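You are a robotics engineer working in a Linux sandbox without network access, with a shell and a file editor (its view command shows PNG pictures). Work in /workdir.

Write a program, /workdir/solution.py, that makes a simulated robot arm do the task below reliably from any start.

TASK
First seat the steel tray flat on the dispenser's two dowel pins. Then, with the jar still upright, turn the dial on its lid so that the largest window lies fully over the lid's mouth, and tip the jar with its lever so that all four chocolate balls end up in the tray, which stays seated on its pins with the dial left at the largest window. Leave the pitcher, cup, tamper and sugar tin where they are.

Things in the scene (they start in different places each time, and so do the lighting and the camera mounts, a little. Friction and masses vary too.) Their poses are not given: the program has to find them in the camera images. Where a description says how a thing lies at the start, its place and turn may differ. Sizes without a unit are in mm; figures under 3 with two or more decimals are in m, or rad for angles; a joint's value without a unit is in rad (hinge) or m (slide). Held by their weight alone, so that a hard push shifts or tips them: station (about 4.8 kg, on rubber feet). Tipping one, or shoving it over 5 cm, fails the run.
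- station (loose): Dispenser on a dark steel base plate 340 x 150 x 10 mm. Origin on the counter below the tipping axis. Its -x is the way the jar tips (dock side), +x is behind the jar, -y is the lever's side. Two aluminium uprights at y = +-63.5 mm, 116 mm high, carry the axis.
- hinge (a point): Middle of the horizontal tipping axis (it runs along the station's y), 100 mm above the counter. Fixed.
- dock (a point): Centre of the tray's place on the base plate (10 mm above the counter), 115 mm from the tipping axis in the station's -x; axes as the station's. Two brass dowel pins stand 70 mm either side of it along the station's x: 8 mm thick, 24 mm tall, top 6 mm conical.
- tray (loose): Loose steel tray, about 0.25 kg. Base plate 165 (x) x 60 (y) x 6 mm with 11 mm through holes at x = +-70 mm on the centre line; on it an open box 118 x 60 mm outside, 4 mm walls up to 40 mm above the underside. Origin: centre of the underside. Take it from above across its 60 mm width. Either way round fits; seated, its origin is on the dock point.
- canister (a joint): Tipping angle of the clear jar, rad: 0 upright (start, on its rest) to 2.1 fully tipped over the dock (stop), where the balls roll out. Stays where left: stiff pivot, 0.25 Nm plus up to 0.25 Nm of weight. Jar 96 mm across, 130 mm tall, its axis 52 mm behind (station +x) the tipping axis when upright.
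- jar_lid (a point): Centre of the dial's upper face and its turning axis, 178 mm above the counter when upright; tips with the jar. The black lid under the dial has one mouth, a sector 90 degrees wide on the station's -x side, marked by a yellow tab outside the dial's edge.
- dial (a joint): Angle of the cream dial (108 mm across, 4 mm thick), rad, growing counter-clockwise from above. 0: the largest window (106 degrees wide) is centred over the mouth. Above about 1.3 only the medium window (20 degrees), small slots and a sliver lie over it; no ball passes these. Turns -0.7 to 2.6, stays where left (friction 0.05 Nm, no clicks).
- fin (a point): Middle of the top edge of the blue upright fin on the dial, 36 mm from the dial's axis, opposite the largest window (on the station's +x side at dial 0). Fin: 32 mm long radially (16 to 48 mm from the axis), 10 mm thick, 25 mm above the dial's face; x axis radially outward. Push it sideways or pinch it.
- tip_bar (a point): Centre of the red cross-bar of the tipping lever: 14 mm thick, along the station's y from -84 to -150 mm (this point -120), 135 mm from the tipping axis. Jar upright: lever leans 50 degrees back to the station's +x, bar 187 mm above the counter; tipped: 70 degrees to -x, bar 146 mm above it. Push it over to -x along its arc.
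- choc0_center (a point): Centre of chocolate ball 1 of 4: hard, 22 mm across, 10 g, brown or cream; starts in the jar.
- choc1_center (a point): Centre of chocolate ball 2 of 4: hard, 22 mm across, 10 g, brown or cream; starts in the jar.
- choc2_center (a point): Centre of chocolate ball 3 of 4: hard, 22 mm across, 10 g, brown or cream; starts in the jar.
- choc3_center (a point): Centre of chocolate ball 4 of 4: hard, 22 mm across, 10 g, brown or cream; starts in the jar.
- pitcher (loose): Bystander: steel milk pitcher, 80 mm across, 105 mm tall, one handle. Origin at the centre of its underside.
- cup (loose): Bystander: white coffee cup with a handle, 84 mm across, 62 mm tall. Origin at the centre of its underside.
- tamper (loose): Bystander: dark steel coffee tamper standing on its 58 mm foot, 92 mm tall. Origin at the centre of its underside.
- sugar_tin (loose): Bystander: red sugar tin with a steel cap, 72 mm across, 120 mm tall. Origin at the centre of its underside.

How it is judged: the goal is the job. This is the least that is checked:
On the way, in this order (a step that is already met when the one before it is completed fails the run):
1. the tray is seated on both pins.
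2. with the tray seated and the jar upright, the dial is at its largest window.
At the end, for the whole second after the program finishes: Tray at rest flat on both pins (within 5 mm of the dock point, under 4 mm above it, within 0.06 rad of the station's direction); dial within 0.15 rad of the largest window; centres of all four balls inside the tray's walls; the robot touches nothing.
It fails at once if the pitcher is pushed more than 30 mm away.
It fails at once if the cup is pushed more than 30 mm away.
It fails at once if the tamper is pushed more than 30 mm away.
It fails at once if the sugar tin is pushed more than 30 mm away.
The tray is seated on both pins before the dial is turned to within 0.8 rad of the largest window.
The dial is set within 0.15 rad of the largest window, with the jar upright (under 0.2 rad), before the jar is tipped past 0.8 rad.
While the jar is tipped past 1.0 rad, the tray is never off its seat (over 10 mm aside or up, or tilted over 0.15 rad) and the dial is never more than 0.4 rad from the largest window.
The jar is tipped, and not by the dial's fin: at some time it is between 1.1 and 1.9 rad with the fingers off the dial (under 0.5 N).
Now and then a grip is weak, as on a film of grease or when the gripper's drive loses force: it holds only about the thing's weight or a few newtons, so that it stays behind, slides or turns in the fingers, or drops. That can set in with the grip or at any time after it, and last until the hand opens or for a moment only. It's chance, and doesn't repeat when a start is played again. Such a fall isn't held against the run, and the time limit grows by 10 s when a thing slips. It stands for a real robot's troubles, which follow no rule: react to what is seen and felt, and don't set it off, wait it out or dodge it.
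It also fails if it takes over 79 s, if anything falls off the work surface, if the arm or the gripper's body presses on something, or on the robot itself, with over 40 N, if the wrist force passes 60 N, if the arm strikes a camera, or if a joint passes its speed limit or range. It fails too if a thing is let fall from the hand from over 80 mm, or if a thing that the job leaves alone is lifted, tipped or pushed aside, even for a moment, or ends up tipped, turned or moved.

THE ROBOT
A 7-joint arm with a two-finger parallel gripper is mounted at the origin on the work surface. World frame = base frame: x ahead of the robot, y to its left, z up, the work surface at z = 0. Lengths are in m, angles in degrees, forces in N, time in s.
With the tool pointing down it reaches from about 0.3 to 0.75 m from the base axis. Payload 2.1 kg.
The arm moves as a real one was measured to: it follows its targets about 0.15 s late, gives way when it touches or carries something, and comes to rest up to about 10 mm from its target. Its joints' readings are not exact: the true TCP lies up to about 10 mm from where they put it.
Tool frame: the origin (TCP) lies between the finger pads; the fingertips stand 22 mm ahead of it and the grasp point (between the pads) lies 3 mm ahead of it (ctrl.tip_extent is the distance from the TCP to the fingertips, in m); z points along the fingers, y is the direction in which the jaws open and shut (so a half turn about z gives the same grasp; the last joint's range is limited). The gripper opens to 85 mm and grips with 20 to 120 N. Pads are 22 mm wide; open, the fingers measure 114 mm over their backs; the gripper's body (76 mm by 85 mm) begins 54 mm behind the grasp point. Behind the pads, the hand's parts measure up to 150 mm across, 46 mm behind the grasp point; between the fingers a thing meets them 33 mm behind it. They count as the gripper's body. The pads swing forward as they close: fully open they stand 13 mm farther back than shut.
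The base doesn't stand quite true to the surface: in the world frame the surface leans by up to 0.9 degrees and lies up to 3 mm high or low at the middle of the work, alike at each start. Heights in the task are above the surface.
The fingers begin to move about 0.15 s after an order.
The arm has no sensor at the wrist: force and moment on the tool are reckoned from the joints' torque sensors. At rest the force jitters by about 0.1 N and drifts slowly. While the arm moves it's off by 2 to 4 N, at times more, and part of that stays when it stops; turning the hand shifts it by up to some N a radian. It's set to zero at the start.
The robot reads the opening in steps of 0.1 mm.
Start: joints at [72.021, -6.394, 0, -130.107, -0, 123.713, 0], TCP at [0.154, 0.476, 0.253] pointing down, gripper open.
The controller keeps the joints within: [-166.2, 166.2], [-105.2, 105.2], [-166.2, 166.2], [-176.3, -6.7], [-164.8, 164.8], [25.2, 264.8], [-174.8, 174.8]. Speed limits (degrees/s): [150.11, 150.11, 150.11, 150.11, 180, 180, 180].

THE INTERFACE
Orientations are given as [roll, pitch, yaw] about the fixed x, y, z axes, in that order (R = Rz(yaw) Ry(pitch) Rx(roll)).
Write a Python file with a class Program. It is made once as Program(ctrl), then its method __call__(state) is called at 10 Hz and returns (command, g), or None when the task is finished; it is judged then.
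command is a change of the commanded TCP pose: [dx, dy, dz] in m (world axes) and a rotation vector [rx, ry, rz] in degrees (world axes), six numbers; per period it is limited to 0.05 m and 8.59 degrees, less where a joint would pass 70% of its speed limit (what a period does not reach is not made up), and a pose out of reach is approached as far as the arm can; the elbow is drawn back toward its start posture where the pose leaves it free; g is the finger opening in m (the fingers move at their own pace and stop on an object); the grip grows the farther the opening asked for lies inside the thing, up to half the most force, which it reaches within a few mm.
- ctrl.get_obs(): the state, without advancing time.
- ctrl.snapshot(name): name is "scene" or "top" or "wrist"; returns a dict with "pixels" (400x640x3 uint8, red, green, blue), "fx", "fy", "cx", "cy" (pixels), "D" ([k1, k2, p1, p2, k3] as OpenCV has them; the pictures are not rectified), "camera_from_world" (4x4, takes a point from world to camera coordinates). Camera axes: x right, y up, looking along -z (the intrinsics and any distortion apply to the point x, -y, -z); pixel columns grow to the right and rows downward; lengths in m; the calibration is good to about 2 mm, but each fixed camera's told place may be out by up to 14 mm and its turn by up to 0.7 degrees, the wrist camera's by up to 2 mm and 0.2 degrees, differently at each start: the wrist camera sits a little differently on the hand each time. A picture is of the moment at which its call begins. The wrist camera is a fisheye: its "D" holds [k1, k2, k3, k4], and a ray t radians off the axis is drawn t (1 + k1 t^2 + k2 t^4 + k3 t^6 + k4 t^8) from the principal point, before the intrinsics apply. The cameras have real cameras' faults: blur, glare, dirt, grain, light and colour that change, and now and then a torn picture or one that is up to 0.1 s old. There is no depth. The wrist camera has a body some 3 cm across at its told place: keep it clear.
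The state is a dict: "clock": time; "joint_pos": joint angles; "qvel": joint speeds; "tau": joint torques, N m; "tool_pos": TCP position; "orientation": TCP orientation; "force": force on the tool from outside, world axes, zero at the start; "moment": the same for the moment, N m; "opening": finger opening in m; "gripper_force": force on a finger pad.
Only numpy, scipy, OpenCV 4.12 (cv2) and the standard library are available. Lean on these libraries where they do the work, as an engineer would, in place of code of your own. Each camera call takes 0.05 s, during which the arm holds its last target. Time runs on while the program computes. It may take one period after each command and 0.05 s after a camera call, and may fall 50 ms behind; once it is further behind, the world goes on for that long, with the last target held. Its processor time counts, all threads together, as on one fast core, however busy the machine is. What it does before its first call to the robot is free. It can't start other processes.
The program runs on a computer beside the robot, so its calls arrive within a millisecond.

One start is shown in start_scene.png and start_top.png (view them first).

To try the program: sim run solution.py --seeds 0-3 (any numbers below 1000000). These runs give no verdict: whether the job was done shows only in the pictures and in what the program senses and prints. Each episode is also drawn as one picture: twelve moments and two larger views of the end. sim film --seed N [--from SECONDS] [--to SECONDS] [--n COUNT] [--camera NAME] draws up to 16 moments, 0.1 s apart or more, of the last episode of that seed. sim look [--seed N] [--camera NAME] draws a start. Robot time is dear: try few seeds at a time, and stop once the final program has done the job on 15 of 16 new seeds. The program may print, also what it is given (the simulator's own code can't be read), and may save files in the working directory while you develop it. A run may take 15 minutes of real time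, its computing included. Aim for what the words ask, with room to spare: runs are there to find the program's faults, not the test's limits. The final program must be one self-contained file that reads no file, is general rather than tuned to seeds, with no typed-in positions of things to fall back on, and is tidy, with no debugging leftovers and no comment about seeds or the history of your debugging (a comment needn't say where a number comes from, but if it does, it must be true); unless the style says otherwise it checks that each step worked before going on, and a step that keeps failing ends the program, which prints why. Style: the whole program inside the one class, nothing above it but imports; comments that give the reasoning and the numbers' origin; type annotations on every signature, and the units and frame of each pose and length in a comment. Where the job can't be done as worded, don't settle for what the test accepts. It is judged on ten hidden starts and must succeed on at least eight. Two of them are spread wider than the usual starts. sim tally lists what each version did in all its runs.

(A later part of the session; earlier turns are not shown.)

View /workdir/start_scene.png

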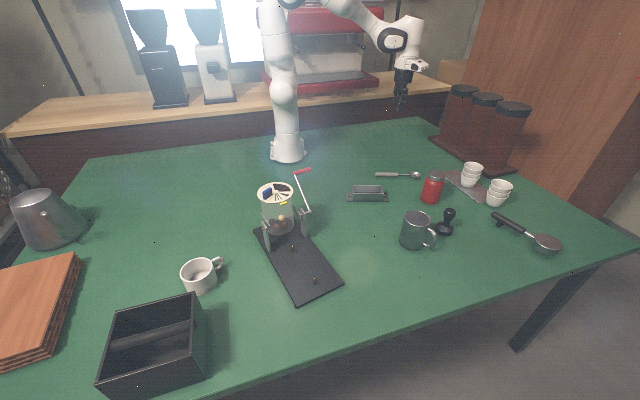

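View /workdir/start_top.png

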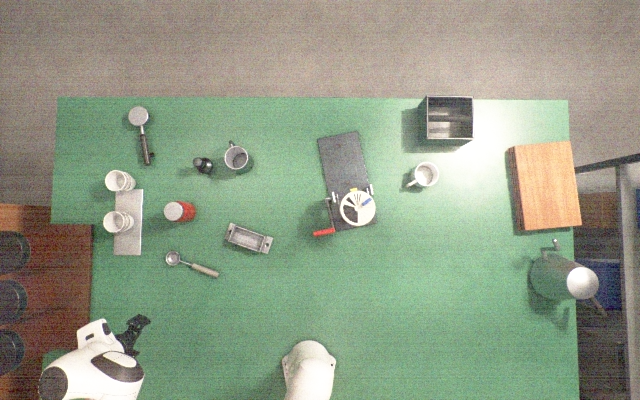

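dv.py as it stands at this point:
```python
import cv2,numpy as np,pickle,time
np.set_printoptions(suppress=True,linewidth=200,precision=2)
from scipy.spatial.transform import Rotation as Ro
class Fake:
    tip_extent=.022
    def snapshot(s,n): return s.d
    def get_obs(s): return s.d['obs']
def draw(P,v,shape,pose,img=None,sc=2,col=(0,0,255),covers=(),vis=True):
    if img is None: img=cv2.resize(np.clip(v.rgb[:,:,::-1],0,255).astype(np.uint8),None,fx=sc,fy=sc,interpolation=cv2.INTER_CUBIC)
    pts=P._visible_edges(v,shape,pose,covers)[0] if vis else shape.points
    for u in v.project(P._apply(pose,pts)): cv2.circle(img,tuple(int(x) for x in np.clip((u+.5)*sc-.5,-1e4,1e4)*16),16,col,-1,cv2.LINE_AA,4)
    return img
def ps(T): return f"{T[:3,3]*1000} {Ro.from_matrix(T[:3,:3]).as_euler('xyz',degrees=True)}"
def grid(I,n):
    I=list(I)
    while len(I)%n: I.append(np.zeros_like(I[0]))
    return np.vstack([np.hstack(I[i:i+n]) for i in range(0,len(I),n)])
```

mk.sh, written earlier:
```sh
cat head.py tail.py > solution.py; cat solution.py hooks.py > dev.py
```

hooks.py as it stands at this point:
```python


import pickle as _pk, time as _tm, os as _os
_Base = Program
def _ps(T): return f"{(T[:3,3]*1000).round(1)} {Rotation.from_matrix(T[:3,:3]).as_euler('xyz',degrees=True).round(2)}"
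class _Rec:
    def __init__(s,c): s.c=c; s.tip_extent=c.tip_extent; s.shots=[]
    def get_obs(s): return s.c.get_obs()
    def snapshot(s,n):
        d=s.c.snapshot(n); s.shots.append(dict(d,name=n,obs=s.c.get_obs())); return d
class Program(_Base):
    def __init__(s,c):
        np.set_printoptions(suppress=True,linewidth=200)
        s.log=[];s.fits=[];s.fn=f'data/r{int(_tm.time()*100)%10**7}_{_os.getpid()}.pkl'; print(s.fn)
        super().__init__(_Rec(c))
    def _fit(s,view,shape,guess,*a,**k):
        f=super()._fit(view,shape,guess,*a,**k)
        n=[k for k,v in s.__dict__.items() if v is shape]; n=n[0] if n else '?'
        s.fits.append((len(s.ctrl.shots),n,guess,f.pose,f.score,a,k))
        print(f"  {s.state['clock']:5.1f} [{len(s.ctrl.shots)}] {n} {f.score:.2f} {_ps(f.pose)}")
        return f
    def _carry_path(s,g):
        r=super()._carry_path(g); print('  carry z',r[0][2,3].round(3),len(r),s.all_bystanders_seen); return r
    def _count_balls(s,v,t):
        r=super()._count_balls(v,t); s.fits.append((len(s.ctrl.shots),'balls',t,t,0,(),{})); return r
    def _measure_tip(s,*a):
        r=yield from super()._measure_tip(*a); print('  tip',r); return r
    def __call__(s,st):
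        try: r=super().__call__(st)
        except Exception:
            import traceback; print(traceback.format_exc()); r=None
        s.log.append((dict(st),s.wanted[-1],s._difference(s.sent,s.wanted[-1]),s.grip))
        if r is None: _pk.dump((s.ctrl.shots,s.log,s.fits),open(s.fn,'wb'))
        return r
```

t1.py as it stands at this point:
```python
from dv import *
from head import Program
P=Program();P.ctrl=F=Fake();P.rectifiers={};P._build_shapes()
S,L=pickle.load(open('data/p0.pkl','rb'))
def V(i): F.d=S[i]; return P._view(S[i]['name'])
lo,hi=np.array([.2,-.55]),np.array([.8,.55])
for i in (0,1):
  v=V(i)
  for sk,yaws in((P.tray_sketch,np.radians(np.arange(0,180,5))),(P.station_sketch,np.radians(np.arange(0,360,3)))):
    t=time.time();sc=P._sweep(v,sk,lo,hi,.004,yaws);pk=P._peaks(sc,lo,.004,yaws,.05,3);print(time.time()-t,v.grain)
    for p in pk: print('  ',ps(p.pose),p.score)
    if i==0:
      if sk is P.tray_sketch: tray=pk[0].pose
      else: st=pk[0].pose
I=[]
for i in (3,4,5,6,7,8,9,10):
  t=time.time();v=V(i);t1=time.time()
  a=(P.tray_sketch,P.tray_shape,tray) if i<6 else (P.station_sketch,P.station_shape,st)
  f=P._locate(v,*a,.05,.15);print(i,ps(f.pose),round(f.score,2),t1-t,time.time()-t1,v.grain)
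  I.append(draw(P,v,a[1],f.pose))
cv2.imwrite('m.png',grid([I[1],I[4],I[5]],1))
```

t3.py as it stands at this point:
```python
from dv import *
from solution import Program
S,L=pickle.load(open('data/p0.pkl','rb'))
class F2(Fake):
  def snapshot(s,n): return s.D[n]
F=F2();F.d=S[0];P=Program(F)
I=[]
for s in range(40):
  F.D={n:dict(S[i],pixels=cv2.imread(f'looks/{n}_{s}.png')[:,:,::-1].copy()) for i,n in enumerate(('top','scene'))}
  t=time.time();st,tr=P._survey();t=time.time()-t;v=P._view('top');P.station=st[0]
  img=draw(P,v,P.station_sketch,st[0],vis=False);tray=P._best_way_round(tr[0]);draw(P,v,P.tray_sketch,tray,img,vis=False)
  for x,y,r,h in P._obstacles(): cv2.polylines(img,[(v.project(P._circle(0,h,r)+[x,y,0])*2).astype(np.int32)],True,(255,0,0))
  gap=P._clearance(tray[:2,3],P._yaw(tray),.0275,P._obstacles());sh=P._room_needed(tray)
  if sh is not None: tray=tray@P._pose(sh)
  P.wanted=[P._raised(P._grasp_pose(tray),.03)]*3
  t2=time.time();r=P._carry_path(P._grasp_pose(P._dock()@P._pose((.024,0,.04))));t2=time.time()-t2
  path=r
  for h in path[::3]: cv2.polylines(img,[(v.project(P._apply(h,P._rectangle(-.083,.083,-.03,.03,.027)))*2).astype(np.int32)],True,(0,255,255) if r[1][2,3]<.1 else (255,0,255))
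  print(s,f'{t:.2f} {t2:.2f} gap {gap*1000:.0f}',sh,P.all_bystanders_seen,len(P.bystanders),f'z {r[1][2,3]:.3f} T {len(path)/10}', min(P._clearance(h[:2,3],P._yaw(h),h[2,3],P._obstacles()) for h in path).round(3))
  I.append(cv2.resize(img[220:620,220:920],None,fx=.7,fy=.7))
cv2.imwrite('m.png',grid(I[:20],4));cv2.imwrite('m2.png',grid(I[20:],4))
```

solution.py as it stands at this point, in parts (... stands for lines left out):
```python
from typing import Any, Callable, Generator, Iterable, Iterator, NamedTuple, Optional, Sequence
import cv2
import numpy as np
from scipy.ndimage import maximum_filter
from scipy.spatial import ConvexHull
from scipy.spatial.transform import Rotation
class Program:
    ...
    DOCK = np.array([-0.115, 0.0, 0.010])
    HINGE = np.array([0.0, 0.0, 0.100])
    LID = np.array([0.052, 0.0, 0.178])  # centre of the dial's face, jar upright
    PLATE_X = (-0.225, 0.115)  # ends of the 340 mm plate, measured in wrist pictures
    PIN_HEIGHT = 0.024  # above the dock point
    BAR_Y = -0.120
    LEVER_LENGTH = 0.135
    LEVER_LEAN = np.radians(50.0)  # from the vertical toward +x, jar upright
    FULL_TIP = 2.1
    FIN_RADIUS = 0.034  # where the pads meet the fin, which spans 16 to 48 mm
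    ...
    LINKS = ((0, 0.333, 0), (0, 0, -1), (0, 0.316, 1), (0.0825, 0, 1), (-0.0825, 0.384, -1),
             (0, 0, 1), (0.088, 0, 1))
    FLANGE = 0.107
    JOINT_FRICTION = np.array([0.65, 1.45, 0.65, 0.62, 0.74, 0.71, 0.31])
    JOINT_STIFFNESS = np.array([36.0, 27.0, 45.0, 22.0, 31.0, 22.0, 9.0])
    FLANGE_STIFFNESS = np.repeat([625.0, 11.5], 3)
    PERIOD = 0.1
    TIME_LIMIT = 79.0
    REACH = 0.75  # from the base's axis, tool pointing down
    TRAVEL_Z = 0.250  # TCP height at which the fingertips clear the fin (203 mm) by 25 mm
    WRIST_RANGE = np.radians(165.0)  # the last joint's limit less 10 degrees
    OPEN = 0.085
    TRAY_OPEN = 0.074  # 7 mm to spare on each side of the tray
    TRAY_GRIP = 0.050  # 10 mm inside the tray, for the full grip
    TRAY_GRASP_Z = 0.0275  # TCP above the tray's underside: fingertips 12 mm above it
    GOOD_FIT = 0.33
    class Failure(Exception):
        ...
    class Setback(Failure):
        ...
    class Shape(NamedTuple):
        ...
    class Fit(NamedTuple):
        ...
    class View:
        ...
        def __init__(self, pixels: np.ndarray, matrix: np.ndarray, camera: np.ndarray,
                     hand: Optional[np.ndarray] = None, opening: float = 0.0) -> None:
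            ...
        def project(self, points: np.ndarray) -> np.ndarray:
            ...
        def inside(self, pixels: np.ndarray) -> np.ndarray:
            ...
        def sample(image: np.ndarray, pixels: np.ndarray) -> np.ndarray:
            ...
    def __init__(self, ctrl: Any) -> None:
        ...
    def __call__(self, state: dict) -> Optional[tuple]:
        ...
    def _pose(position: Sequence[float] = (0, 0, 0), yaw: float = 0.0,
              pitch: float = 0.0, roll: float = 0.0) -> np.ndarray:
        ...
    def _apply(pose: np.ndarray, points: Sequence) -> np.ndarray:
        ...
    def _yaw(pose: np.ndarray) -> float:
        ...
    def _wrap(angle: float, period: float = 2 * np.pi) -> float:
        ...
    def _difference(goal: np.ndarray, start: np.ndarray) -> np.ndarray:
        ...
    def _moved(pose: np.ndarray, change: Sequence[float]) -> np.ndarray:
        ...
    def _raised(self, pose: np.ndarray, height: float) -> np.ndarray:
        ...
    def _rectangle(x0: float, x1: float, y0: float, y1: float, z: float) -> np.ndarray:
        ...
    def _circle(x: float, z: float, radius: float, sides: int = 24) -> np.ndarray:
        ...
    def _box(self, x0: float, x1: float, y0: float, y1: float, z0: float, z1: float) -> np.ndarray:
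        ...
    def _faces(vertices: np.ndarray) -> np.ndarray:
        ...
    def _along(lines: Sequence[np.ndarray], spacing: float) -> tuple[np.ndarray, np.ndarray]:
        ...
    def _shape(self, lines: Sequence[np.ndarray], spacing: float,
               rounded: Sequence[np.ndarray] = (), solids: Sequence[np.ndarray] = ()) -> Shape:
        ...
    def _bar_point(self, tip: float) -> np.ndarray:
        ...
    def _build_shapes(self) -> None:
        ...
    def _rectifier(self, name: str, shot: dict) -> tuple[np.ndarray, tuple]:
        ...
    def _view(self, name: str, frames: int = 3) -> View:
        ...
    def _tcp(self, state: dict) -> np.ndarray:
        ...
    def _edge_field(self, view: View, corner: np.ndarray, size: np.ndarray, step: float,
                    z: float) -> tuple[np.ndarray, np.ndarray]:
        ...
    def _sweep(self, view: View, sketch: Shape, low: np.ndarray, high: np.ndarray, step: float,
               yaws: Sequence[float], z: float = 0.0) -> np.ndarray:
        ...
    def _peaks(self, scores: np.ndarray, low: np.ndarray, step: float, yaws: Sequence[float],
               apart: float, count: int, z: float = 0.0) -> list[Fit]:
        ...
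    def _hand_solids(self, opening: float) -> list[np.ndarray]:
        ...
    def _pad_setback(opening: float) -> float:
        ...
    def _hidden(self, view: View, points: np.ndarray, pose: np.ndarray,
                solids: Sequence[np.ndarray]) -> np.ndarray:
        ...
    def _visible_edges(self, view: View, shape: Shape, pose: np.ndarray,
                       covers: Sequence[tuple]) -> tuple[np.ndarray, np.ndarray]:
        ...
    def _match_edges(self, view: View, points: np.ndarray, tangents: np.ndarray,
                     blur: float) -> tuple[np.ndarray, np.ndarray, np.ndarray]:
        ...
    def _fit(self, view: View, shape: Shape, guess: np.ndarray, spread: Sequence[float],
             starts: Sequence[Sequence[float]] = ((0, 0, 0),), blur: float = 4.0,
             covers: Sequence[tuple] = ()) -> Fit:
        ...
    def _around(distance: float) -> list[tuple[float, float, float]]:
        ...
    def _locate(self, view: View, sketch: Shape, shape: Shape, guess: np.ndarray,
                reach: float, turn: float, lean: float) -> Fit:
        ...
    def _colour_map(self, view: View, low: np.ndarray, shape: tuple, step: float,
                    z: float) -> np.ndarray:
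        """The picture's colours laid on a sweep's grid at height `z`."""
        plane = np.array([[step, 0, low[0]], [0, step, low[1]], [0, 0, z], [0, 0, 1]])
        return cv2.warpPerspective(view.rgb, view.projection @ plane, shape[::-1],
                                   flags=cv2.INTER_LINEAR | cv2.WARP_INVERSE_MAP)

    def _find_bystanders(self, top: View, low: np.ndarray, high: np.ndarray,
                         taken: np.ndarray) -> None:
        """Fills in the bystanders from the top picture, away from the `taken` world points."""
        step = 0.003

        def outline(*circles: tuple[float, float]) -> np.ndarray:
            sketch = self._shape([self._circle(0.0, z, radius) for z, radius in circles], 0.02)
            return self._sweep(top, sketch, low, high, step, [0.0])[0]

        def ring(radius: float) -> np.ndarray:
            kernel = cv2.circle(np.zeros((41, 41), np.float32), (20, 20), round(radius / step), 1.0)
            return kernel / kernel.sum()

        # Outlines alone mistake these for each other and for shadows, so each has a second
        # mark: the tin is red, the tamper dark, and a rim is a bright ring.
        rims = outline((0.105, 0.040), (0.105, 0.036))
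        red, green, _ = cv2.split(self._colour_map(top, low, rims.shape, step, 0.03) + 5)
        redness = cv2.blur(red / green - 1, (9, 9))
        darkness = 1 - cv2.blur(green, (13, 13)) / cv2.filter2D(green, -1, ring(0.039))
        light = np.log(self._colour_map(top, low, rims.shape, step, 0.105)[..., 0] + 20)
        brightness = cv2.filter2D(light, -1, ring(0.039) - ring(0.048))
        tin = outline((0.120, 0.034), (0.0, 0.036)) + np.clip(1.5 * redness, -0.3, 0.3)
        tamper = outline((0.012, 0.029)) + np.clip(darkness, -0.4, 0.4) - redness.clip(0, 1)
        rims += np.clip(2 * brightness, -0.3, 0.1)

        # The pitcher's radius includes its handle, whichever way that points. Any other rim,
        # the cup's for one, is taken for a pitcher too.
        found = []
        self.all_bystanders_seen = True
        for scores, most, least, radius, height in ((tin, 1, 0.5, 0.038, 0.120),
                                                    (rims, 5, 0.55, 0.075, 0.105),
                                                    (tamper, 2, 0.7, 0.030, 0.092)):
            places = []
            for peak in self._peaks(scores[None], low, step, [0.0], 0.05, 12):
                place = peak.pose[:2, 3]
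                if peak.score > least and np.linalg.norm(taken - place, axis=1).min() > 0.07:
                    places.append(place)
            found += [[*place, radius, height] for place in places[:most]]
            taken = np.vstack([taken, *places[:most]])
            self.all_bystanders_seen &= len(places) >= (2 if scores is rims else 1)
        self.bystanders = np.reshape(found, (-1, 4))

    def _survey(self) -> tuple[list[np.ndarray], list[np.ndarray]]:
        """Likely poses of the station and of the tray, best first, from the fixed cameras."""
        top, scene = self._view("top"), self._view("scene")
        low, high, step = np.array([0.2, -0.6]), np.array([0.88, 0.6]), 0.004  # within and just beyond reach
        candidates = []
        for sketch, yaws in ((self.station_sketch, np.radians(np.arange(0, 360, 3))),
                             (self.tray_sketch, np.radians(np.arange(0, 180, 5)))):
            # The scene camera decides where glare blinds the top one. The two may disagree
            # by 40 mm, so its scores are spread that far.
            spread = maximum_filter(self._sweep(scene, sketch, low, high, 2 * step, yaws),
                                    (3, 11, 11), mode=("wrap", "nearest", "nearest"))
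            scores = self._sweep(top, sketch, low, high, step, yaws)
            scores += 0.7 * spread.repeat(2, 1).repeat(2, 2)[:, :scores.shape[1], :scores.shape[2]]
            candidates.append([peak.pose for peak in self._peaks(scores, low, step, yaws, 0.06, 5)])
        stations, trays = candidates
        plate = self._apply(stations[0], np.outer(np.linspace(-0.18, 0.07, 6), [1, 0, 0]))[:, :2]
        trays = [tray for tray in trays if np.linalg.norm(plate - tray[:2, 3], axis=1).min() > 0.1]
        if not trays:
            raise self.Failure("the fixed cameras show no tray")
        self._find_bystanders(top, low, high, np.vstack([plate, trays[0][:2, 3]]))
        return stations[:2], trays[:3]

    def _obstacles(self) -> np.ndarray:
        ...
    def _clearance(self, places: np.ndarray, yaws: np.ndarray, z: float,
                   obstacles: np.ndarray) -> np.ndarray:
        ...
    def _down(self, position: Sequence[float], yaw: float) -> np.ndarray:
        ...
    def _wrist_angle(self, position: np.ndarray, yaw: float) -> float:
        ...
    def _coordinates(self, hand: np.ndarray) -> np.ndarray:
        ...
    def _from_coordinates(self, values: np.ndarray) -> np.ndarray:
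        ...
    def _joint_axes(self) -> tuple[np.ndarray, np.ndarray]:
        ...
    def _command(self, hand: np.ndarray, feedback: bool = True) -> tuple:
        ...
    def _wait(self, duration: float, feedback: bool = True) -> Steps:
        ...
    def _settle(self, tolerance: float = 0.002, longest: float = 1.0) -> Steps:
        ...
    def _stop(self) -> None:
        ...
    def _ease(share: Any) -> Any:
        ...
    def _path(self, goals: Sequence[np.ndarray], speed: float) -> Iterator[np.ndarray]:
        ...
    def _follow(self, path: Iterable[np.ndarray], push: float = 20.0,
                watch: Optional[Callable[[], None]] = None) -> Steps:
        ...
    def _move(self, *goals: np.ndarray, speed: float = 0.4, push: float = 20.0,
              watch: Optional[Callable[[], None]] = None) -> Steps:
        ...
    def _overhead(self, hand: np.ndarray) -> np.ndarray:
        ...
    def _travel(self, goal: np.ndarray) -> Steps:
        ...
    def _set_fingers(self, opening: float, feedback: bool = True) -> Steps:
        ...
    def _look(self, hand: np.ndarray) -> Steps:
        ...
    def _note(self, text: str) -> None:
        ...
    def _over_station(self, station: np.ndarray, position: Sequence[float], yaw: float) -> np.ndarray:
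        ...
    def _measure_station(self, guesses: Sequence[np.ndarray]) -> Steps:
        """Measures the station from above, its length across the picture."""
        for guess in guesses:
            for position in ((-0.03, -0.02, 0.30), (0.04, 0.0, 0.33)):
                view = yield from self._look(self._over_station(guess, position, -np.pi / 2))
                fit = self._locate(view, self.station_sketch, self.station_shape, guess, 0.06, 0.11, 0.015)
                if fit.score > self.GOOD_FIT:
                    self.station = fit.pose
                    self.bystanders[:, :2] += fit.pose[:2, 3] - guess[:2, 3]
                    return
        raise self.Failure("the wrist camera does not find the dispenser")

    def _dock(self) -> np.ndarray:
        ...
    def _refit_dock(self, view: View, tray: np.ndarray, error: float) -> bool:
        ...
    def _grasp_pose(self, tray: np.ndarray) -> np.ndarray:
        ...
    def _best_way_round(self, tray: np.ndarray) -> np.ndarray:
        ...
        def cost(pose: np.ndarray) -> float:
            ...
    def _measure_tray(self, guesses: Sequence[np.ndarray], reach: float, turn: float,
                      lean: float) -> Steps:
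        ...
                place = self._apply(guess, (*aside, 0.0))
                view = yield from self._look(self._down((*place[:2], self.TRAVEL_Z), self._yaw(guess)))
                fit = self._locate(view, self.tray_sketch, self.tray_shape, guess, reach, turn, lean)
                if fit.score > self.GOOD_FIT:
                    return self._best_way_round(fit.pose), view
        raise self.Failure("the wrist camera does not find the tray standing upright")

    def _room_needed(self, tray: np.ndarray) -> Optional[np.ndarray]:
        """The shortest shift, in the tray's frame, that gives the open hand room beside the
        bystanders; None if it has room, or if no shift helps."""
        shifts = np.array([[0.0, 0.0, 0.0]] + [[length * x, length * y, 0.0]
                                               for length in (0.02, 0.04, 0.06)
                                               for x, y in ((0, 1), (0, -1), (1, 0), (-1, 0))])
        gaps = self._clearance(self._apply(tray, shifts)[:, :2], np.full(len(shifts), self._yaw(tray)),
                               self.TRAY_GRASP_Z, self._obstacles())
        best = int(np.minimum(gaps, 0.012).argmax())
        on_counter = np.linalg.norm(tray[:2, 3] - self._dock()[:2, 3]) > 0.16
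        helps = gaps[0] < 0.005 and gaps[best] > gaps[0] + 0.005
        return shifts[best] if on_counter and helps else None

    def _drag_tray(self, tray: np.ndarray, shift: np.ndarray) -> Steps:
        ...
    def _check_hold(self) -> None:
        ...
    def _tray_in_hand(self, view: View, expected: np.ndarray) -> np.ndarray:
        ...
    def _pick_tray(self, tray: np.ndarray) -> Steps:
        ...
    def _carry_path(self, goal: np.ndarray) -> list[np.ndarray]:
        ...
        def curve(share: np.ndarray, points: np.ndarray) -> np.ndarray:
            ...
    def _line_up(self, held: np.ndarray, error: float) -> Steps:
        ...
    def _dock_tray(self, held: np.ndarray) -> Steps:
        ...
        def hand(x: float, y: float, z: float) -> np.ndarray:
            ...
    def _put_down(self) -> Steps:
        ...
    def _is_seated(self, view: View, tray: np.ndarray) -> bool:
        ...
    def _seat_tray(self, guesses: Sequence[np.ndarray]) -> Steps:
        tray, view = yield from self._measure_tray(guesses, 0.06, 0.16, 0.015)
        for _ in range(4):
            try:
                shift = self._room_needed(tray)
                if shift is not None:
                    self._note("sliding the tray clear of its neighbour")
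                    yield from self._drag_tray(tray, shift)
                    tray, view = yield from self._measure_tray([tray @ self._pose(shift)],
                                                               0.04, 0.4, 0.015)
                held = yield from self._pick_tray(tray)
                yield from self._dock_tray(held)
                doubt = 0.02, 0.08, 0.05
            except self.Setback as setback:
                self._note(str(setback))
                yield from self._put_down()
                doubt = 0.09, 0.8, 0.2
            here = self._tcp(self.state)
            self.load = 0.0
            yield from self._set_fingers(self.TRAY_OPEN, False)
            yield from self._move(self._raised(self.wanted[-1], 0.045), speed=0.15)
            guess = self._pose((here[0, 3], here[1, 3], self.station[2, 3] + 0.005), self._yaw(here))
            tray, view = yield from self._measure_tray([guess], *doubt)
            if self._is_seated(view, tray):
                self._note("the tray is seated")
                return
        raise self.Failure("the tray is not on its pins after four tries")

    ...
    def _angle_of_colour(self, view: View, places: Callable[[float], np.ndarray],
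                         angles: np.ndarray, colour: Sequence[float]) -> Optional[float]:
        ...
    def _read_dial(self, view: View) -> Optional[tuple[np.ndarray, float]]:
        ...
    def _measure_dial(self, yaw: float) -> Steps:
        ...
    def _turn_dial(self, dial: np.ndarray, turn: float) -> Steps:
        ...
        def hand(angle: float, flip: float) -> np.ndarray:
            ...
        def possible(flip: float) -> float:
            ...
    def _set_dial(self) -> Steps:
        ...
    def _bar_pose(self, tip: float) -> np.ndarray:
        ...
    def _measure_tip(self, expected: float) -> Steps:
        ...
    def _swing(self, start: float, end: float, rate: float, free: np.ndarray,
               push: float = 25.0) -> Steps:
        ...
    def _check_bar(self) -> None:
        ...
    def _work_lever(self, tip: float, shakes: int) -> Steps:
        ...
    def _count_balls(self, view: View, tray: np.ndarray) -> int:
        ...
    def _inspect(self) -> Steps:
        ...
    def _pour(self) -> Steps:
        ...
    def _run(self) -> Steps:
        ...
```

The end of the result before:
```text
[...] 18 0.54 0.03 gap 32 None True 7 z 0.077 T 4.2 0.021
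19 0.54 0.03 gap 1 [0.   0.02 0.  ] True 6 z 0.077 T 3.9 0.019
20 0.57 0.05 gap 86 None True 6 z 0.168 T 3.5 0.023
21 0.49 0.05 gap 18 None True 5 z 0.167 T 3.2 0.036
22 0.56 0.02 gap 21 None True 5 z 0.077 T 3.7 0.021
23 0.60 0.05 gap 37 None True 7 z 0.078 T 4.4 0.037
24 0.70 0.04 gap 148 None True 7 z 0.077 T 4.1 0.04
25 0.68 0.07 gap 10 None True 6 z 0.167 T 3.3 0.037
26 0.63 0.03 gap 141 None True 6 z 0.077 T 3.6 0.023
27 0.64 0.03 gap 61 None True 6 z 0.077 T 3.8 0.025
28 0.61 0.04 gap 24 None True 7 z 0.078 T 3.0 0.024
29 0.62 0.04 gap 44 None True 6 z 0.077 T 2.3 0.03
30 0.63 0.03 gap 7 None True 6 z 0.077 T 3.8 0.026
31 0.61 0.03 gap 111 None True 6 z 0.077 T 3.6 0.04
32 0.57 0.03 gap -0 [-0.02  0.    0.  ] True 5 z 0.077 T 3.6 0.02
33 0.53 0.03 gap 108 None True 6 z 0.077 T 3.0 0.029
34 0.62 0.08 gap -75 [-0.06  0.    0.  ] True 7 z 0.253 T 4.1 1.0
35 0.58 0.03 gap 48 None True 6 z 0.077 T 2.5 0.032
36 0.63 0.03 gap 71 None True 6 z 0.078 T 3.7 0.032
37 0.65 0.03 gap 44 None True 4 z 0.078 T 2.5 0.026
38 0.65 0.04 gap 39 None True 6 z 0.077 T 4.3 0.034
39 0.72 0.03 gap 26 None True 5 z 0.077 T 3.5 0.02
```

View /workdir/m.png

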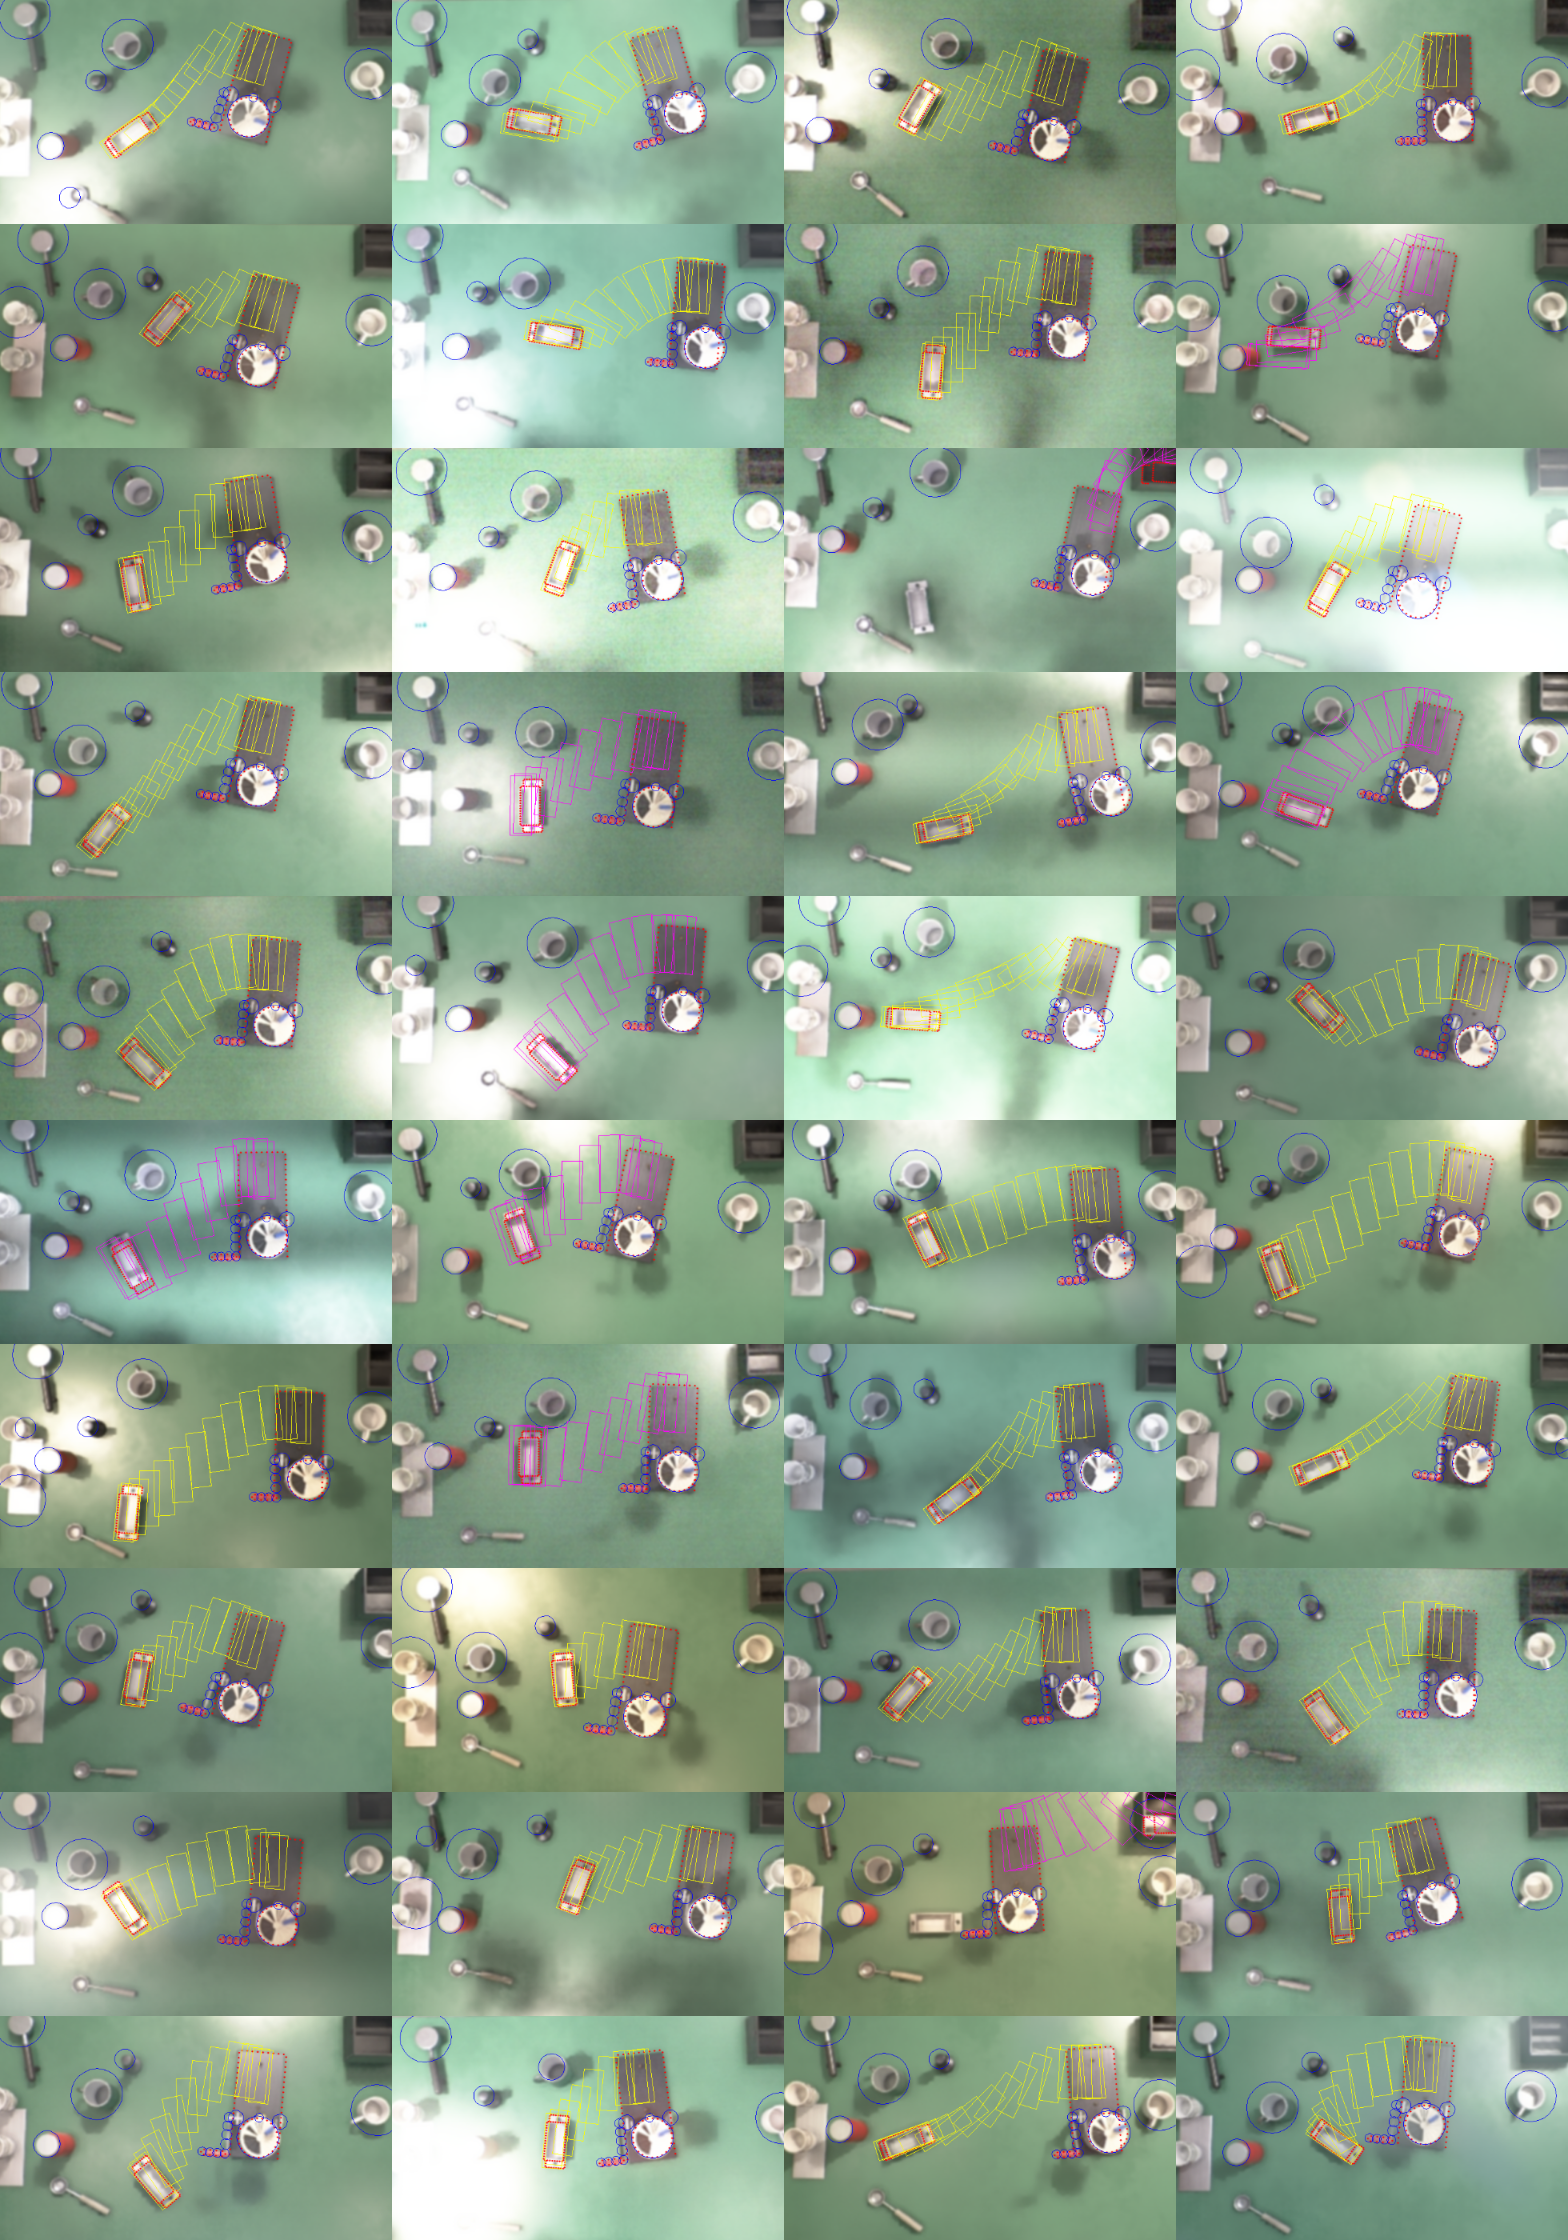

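```bash
cd /workdir; python3 - <<'E'
s=open('tail.py').read()
def cut(a,b,new):
    global s
    i=s.index(a);j=s.index(b,i) if b else len(s);s=s[:i]+new+s[j:]
cut("    def _find_bystanders(","    def _survey(",'''    def _find_bystanders(self, view: View, low: np.ndarray, high: np.ndarray,
                         taken: np.ndarray) -> tuple[np.ndarray, bool]:
        """The bystanders that a picture from above shows between two world corners and away
        from the `taken` world places, as cylinders; and whether every kind was found."""
        step = 0.003

        def outline(*circles: tuple[float, float]) -> np.ndarray:
            sketch = self._shape([self._circle(0.0, z, radius) for z, radius in circles], 0.02)
            return self._sweep(view, sketch, low, high, step, [0.0])[0]

        def ring(radius: float) -> np.ndarray:
            kernel = cv2.circle(np.zeros((41, 41), np.float32), (20, 20), round(radius / step), 1.0)
            return kernel / kernel.sum()

        # Outlines alone mistake these for each other and for shadows, so each has a second
        # mark: the tin is red, the tamper dark, and a rim is a ring that is paler than the
        # green counter around it.
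        rims = outline((0.105, 0.040), (0.105, 0.036))
        red, green, _ = cv2.split(self._colour_map(view, low, rims.shape, step, 0.03) + 5)
        redness = cv2.blur(red / green - 1, (9, 9))
        darkness = 1 - cv2.blur(green, (13, 13)) / cv2.filter2D(green, -1, ring(0.039))
        light = np.log(self._colour_map(view, low, rims.shape, step, 0.105)[..., 0] + 20)
        paleness = cv2.filter2D(light, -1, ring(0.036) - ring(0.048))
        tin = outline((0.120, 0.034), (0.0, 0.036)) + np.clip(4 * redness - 0.3, -0.6, 0.3)
        tamper = outline((0.012, 0.029)) + np.clip(darkness, -0.4, 0.4) - redness.clip(0, 1)
        rims += np.clip(2 * paleness, -0.3, 0.1)

        # The pitcher's radius includes its handle, whichever way that points. Any other rim,
        # the cup's for one, is taken for a pitcher too.
        found, complete = [], True
        for scores, most, least, radius, height in ((tin, 1, 0.45, 0.038, 0.120),
                                                    (rims, 8, 0.52, 0.075, 0.105),
                                                    (tamper, 2, 0.7, 0.030, 0.092)):
            places = []
            for peak in self._peaks(scores[None], low, step, [0.0], 0.05, 16):
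                place = peak.pose[:2, 3]
                if peak.score > least and np.linalg.norm(taken - place, axis=1).min() > 0.07:
                    places.append(place)
            found += [[*place, radius, height] for place in places[:most]]
            taken = np.vstack([taken, *places[:most]])
            complete &= len(places) >= (2 if scores is rims else 1)
        return np.reshape(found, (-1, 4)), complete

''')
s=s.replace("np.linalg.norm(plate - tray[:2, 3], axis=1).min() > 0.1]","np.linalg.norm(plate - tray[:2, 3], axis=1).min() > 0.1\n                 and np.linalg.norm(tray[:2, 3]) < self.REACH + 0.03]")
s=s.replace("        self._find_bystanders(top, low, high, np.vstack([plate, trays[0][:2, 3]]))","        self.bystanders, self.all_bystanders_seen = self._find_bystanders(\n            top, low, high, np.vstack([plate, trays[0][:2, 3]]))")
s=s.replace("apart=","apart=").replace("step, yaws, 0.06, 5)","step, yaws, 0.06, 8)")
s=s.replace("                    self.bystanders[:, :2] += fit.pose[:2, 3] - guess[:2, 3]\n","")
s=s.replace('''    def _room_needed(self''','''    def _place_bystanders(self, view: View, tray: np.ndarray, guesses: Sequence[np.ndarray]) -> None:
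        """Corrects the top camera's bystanders by its error at the tray, and replaces them with
        what the wrist picture of the tray shows."""
        place = tray[:2, 3]
        self.bystanders[:, :2] += min((place - guess[:2, 3] for guess in guesses), key=np.linalg.norm)
        near, _ = self._find_bystanders(view, place - 0.21, place + 0.21,
                                        np.vstack([place, self._apply(self.station, self.LID)[:2]]))
        others = [other for other in self.bystanders
                  if not (np.abs(near - other) < [0.04, 0.04, 0.001, 0.001]).all(axis=1).any()]
        self.bystanders = np.vstack([near, *others])

    def _room_needed(self''')
s=s.replace("0.06, 0.16, 0.015)\n","0.06, 0.16, 0.015)\n        self._place_bystanders(view, tray, guesses)\n        tray = self._best_way_round(tray)\n")
open('tail.py','w').write(s)
s=open('hooks.py').read()
s=s.replace("    def __call__","    def _find_bystanders(s,*a):\n        r=super()._find_bystanders(*a); print('  by',(r[0][:,:3]*1000).round().astype(int).tolist(),r[1]); return r\n    def __call__")
open('hooks.py','w').write(s)
E
sh mk.sh; cat > t4.py <<'E'
from dv import *
from solution import Program
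S,L=pickle.load(open('data/p0.pkl','rb'))
class F2(Fake):
  def snapshot(s,n): return s.D[n]
class Q(Program):
  def _peaks(s,sc,low,step,y,ap,n,*a):
    r=super()._peaks(sc,low,step,y,ap,n,*a)
    if n==16: s.o.append(' '.join(f"{p.score:.2f}" for p in r if 0.05<p.pose[1,3]<.56 and not(p.pose[0,3]>.8 and p.pose[1,3]>.5))[:19])
    return r
F=F2();F.d=S[0];P=Q(F);I=[]
for s in range(40):
  F.D={n:dict(S[i],pixels=cv2.imread(f'looks/{n}_{s}.png')[:,:,::-1].copy()) for i,n in enumerate(('top','scene'))}
  P.o=[];st,tr=P._survey();print(s,' | '.join(P.o),P.all_bystanders_seen);v=P._view('top')
  img=draw(P,v,P.tray_sketch,tr[0],vis=False)
  for x,y,r,h in P.bystanders: cv2.polylines(img,[(v.project(P._circle(0,h,r)+[x,y,0])*2).astype(np.int32)],True,(255,0,0),2)
  I.append(cv2.resize(img[200:620,220:660],None,fx=.55,fy=.55))
cv2.imwrite('m.png',grid(I,8))
E
OMP_NUM_THREADS=1 python3 t4.py
```

View /workdir/m.png

```text
0 0.90 0.36 0.27 0.03 | 0.84 0.69 0.46 0.42 | 0.92 0.83 0.73 0.64 True
1 0.91 0.13 0.08 -0.1 | 0.92 0.81 0.43 0.39 | 1.03 0.87 0.78 0.63 True
2 0.78 0.48 0.13 0.05 | 0.81 0.55 0.35 0.34 | 1.06 1.01 0.60 0.57 True
3 0.84 0.67 0.32 0.29 | 0.96 0.65 0.44 0.41 | 1.08 0.93 0.65 0.56 True
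4 0.92 0.44 0.30 0.22 | 0.94 0.76 0.47 0.46 | 1.04 0.60 0.58 0.58 True
5 0.36 0.20 0.16 -0.1 | 0.93 0.59 0.52 0.35 | 1.07 1.01 0.61 0.55 False
6 0.81 0.51 0.26 0.26 | 0.70 0.59 0.41 0.37 | 0.81 0.51 0.36 True
7 0.95 0.40 0.38 0.20 | 0.89 0.67 0.37 0.37 | 1.07 0.83 0.68 0.57 True
8 0.98 0.32 0.12 0.09 | 0.86 0.83 0.42 0.33 | 0.99 0.80 0.48 0.36 True
9 0.61 0.06 -0.10 -0. | 0.66 0.33 0.29 0.27 | 0.86 0.78 0.40 0.35 True
10 0.88 0.33 0.03 0.02 | 0.86 0.73 0.43 0.40 | 1.04 0.97 0.76 0.57 True
11 0.86 0.09 0.01 -0.0 | 0.87 0.67 0.45 0.40 | 0.79 0.60 0.46 0.38 True
12 1.00 0.47 0.12 0.06 | 0.88 0.79 0.48 0.36 | 1.09 0.79 0.49 0.43 True
13 0.42 0.07 -0.14 -0. | 0.80 0.47 0.28 0.27 | 0.90 0.84 0.65 0.48 False
14 0.96 0.22 0.22 -0.0 | 0.85 0.79 0.42 | 0.95 0.75 0.58 0.37 True
15 0.92 0.41 0.40 0.15 | 0.91 0.67 0.49 0.37 | 1.12 0.87 0.68 0.63 True
16 0.84 -0.01 -0.03 -0 | 0.71 0.57 0.38 0.34 | 0.99 0.57 0.53 0.46 True
17 0.89 0.47 -0.01 -0. | 0.90 0.64 0.45 0.39 | 1.06 1.02 0.74 0.71 True
18 0.96 0.23 0.17 0.03 | 0.87 0.78 0.47 0.42 | 1.03 0.82 0.70 0.67 True
19 0.95 0.37 0.16 -0.0 | 0.86 0.73 0.54 | 1.06 0.97 0.51 0.47 True
20 0.95 0.15 -0.17 -0. | 0.84 0.77 0.48 0.34 | 0.94 0.91 0.46 0.38 True
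21 0.96 0.49 0.41 0.13 | 0.97 0.82 0.55 0.34 | 1.08 0.96 0.65 0.55 True
22 0.95 0.32 0.05 -0.0 | 0.89 0.81 0.50 0.50 | 1.00 0.83 0.63 0.56 True
23 0.83 0.22 0.21 0.06 | 0.85 0.62 0.44 | 1.06 0.81 0.62 0.48 True
24 0.75 0.60 0.30 0.23 | 0.95 0.42 0.40 0.37 | 1.14 0.89 0.72 0.67 True
25 0.74 0.52 0.20 0.03 | 0.81 0.49 0.40 0.26 | 0.97 0.78 0.44 0.41 True
26 0.93 -0.03 -0.06 -0 | 0.88 0.80 0.50 0.33 | 1.14 0.86 0.72 0.57 True
27 0.98 0.18 0.04 -0.0 | 0.87 0.79 0.44 0.34 | 1.13 0.86 0.69 0.62 True
28 0.97 0.45 0.34 0.13 | 0.90 0.74 0.54 0.43 | 1.05 0.61 0.50 0.49 True
29 0.97 0.67 0.44 0.43 | 0.92 0.84 0.46 0.36 | 0.95 0.83 0.61 0.60 True
30 0.97 0.41 0.09 0.04 | 0.89 0.66 0.54 0.36 | 1.10 0.84 0.62 0.44 True
31 0.82 0.23 0.15 0.08 | 0.72 0.70 0.37 0.28 | 0.83 0.48 0.32 0.25 True
32 0.42 0.25 0.05 0.03 | 0.90 0.49 0.35 0.34 | 0.74 0.71 0.56 0.49 False
33 0.95 0.32 0.23 0.09 | 0.90 0.80 0.49 0.32 | 1.02 0.69 0.60 0.57 True
34 1.00 0.68 0.53 0.49 | 0.91 0.77 0.55 0.43 | 0.91 0.64 0.57 0.56 True
35 0.92 0.05 -0.01 -0. | 0.76 0.76 0.41 0.37 | 1.02 0.63 0.50 0.48 True
36 0.99 0.18 0.05 -0.1 | 0.92 0.91 0.44 0.36 | 0.93 0.78 0.56 0.42 True
37 0.35 0.06 0.02 -0.0 | 0.88 0.36 0.35 0.32 | 1.05 1.02 0.65 0.50 True
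38 0.97 0.23 0.23 0.14 | 0.86 0.75 0.52 0.42 | 1.08 0.80 0.62 0.56 True
39 0.97 0.32 0.04 -0.1 | 0.89 0.75 0.42 0.37 | 1.14 0.90 0.61 0.40 True
```

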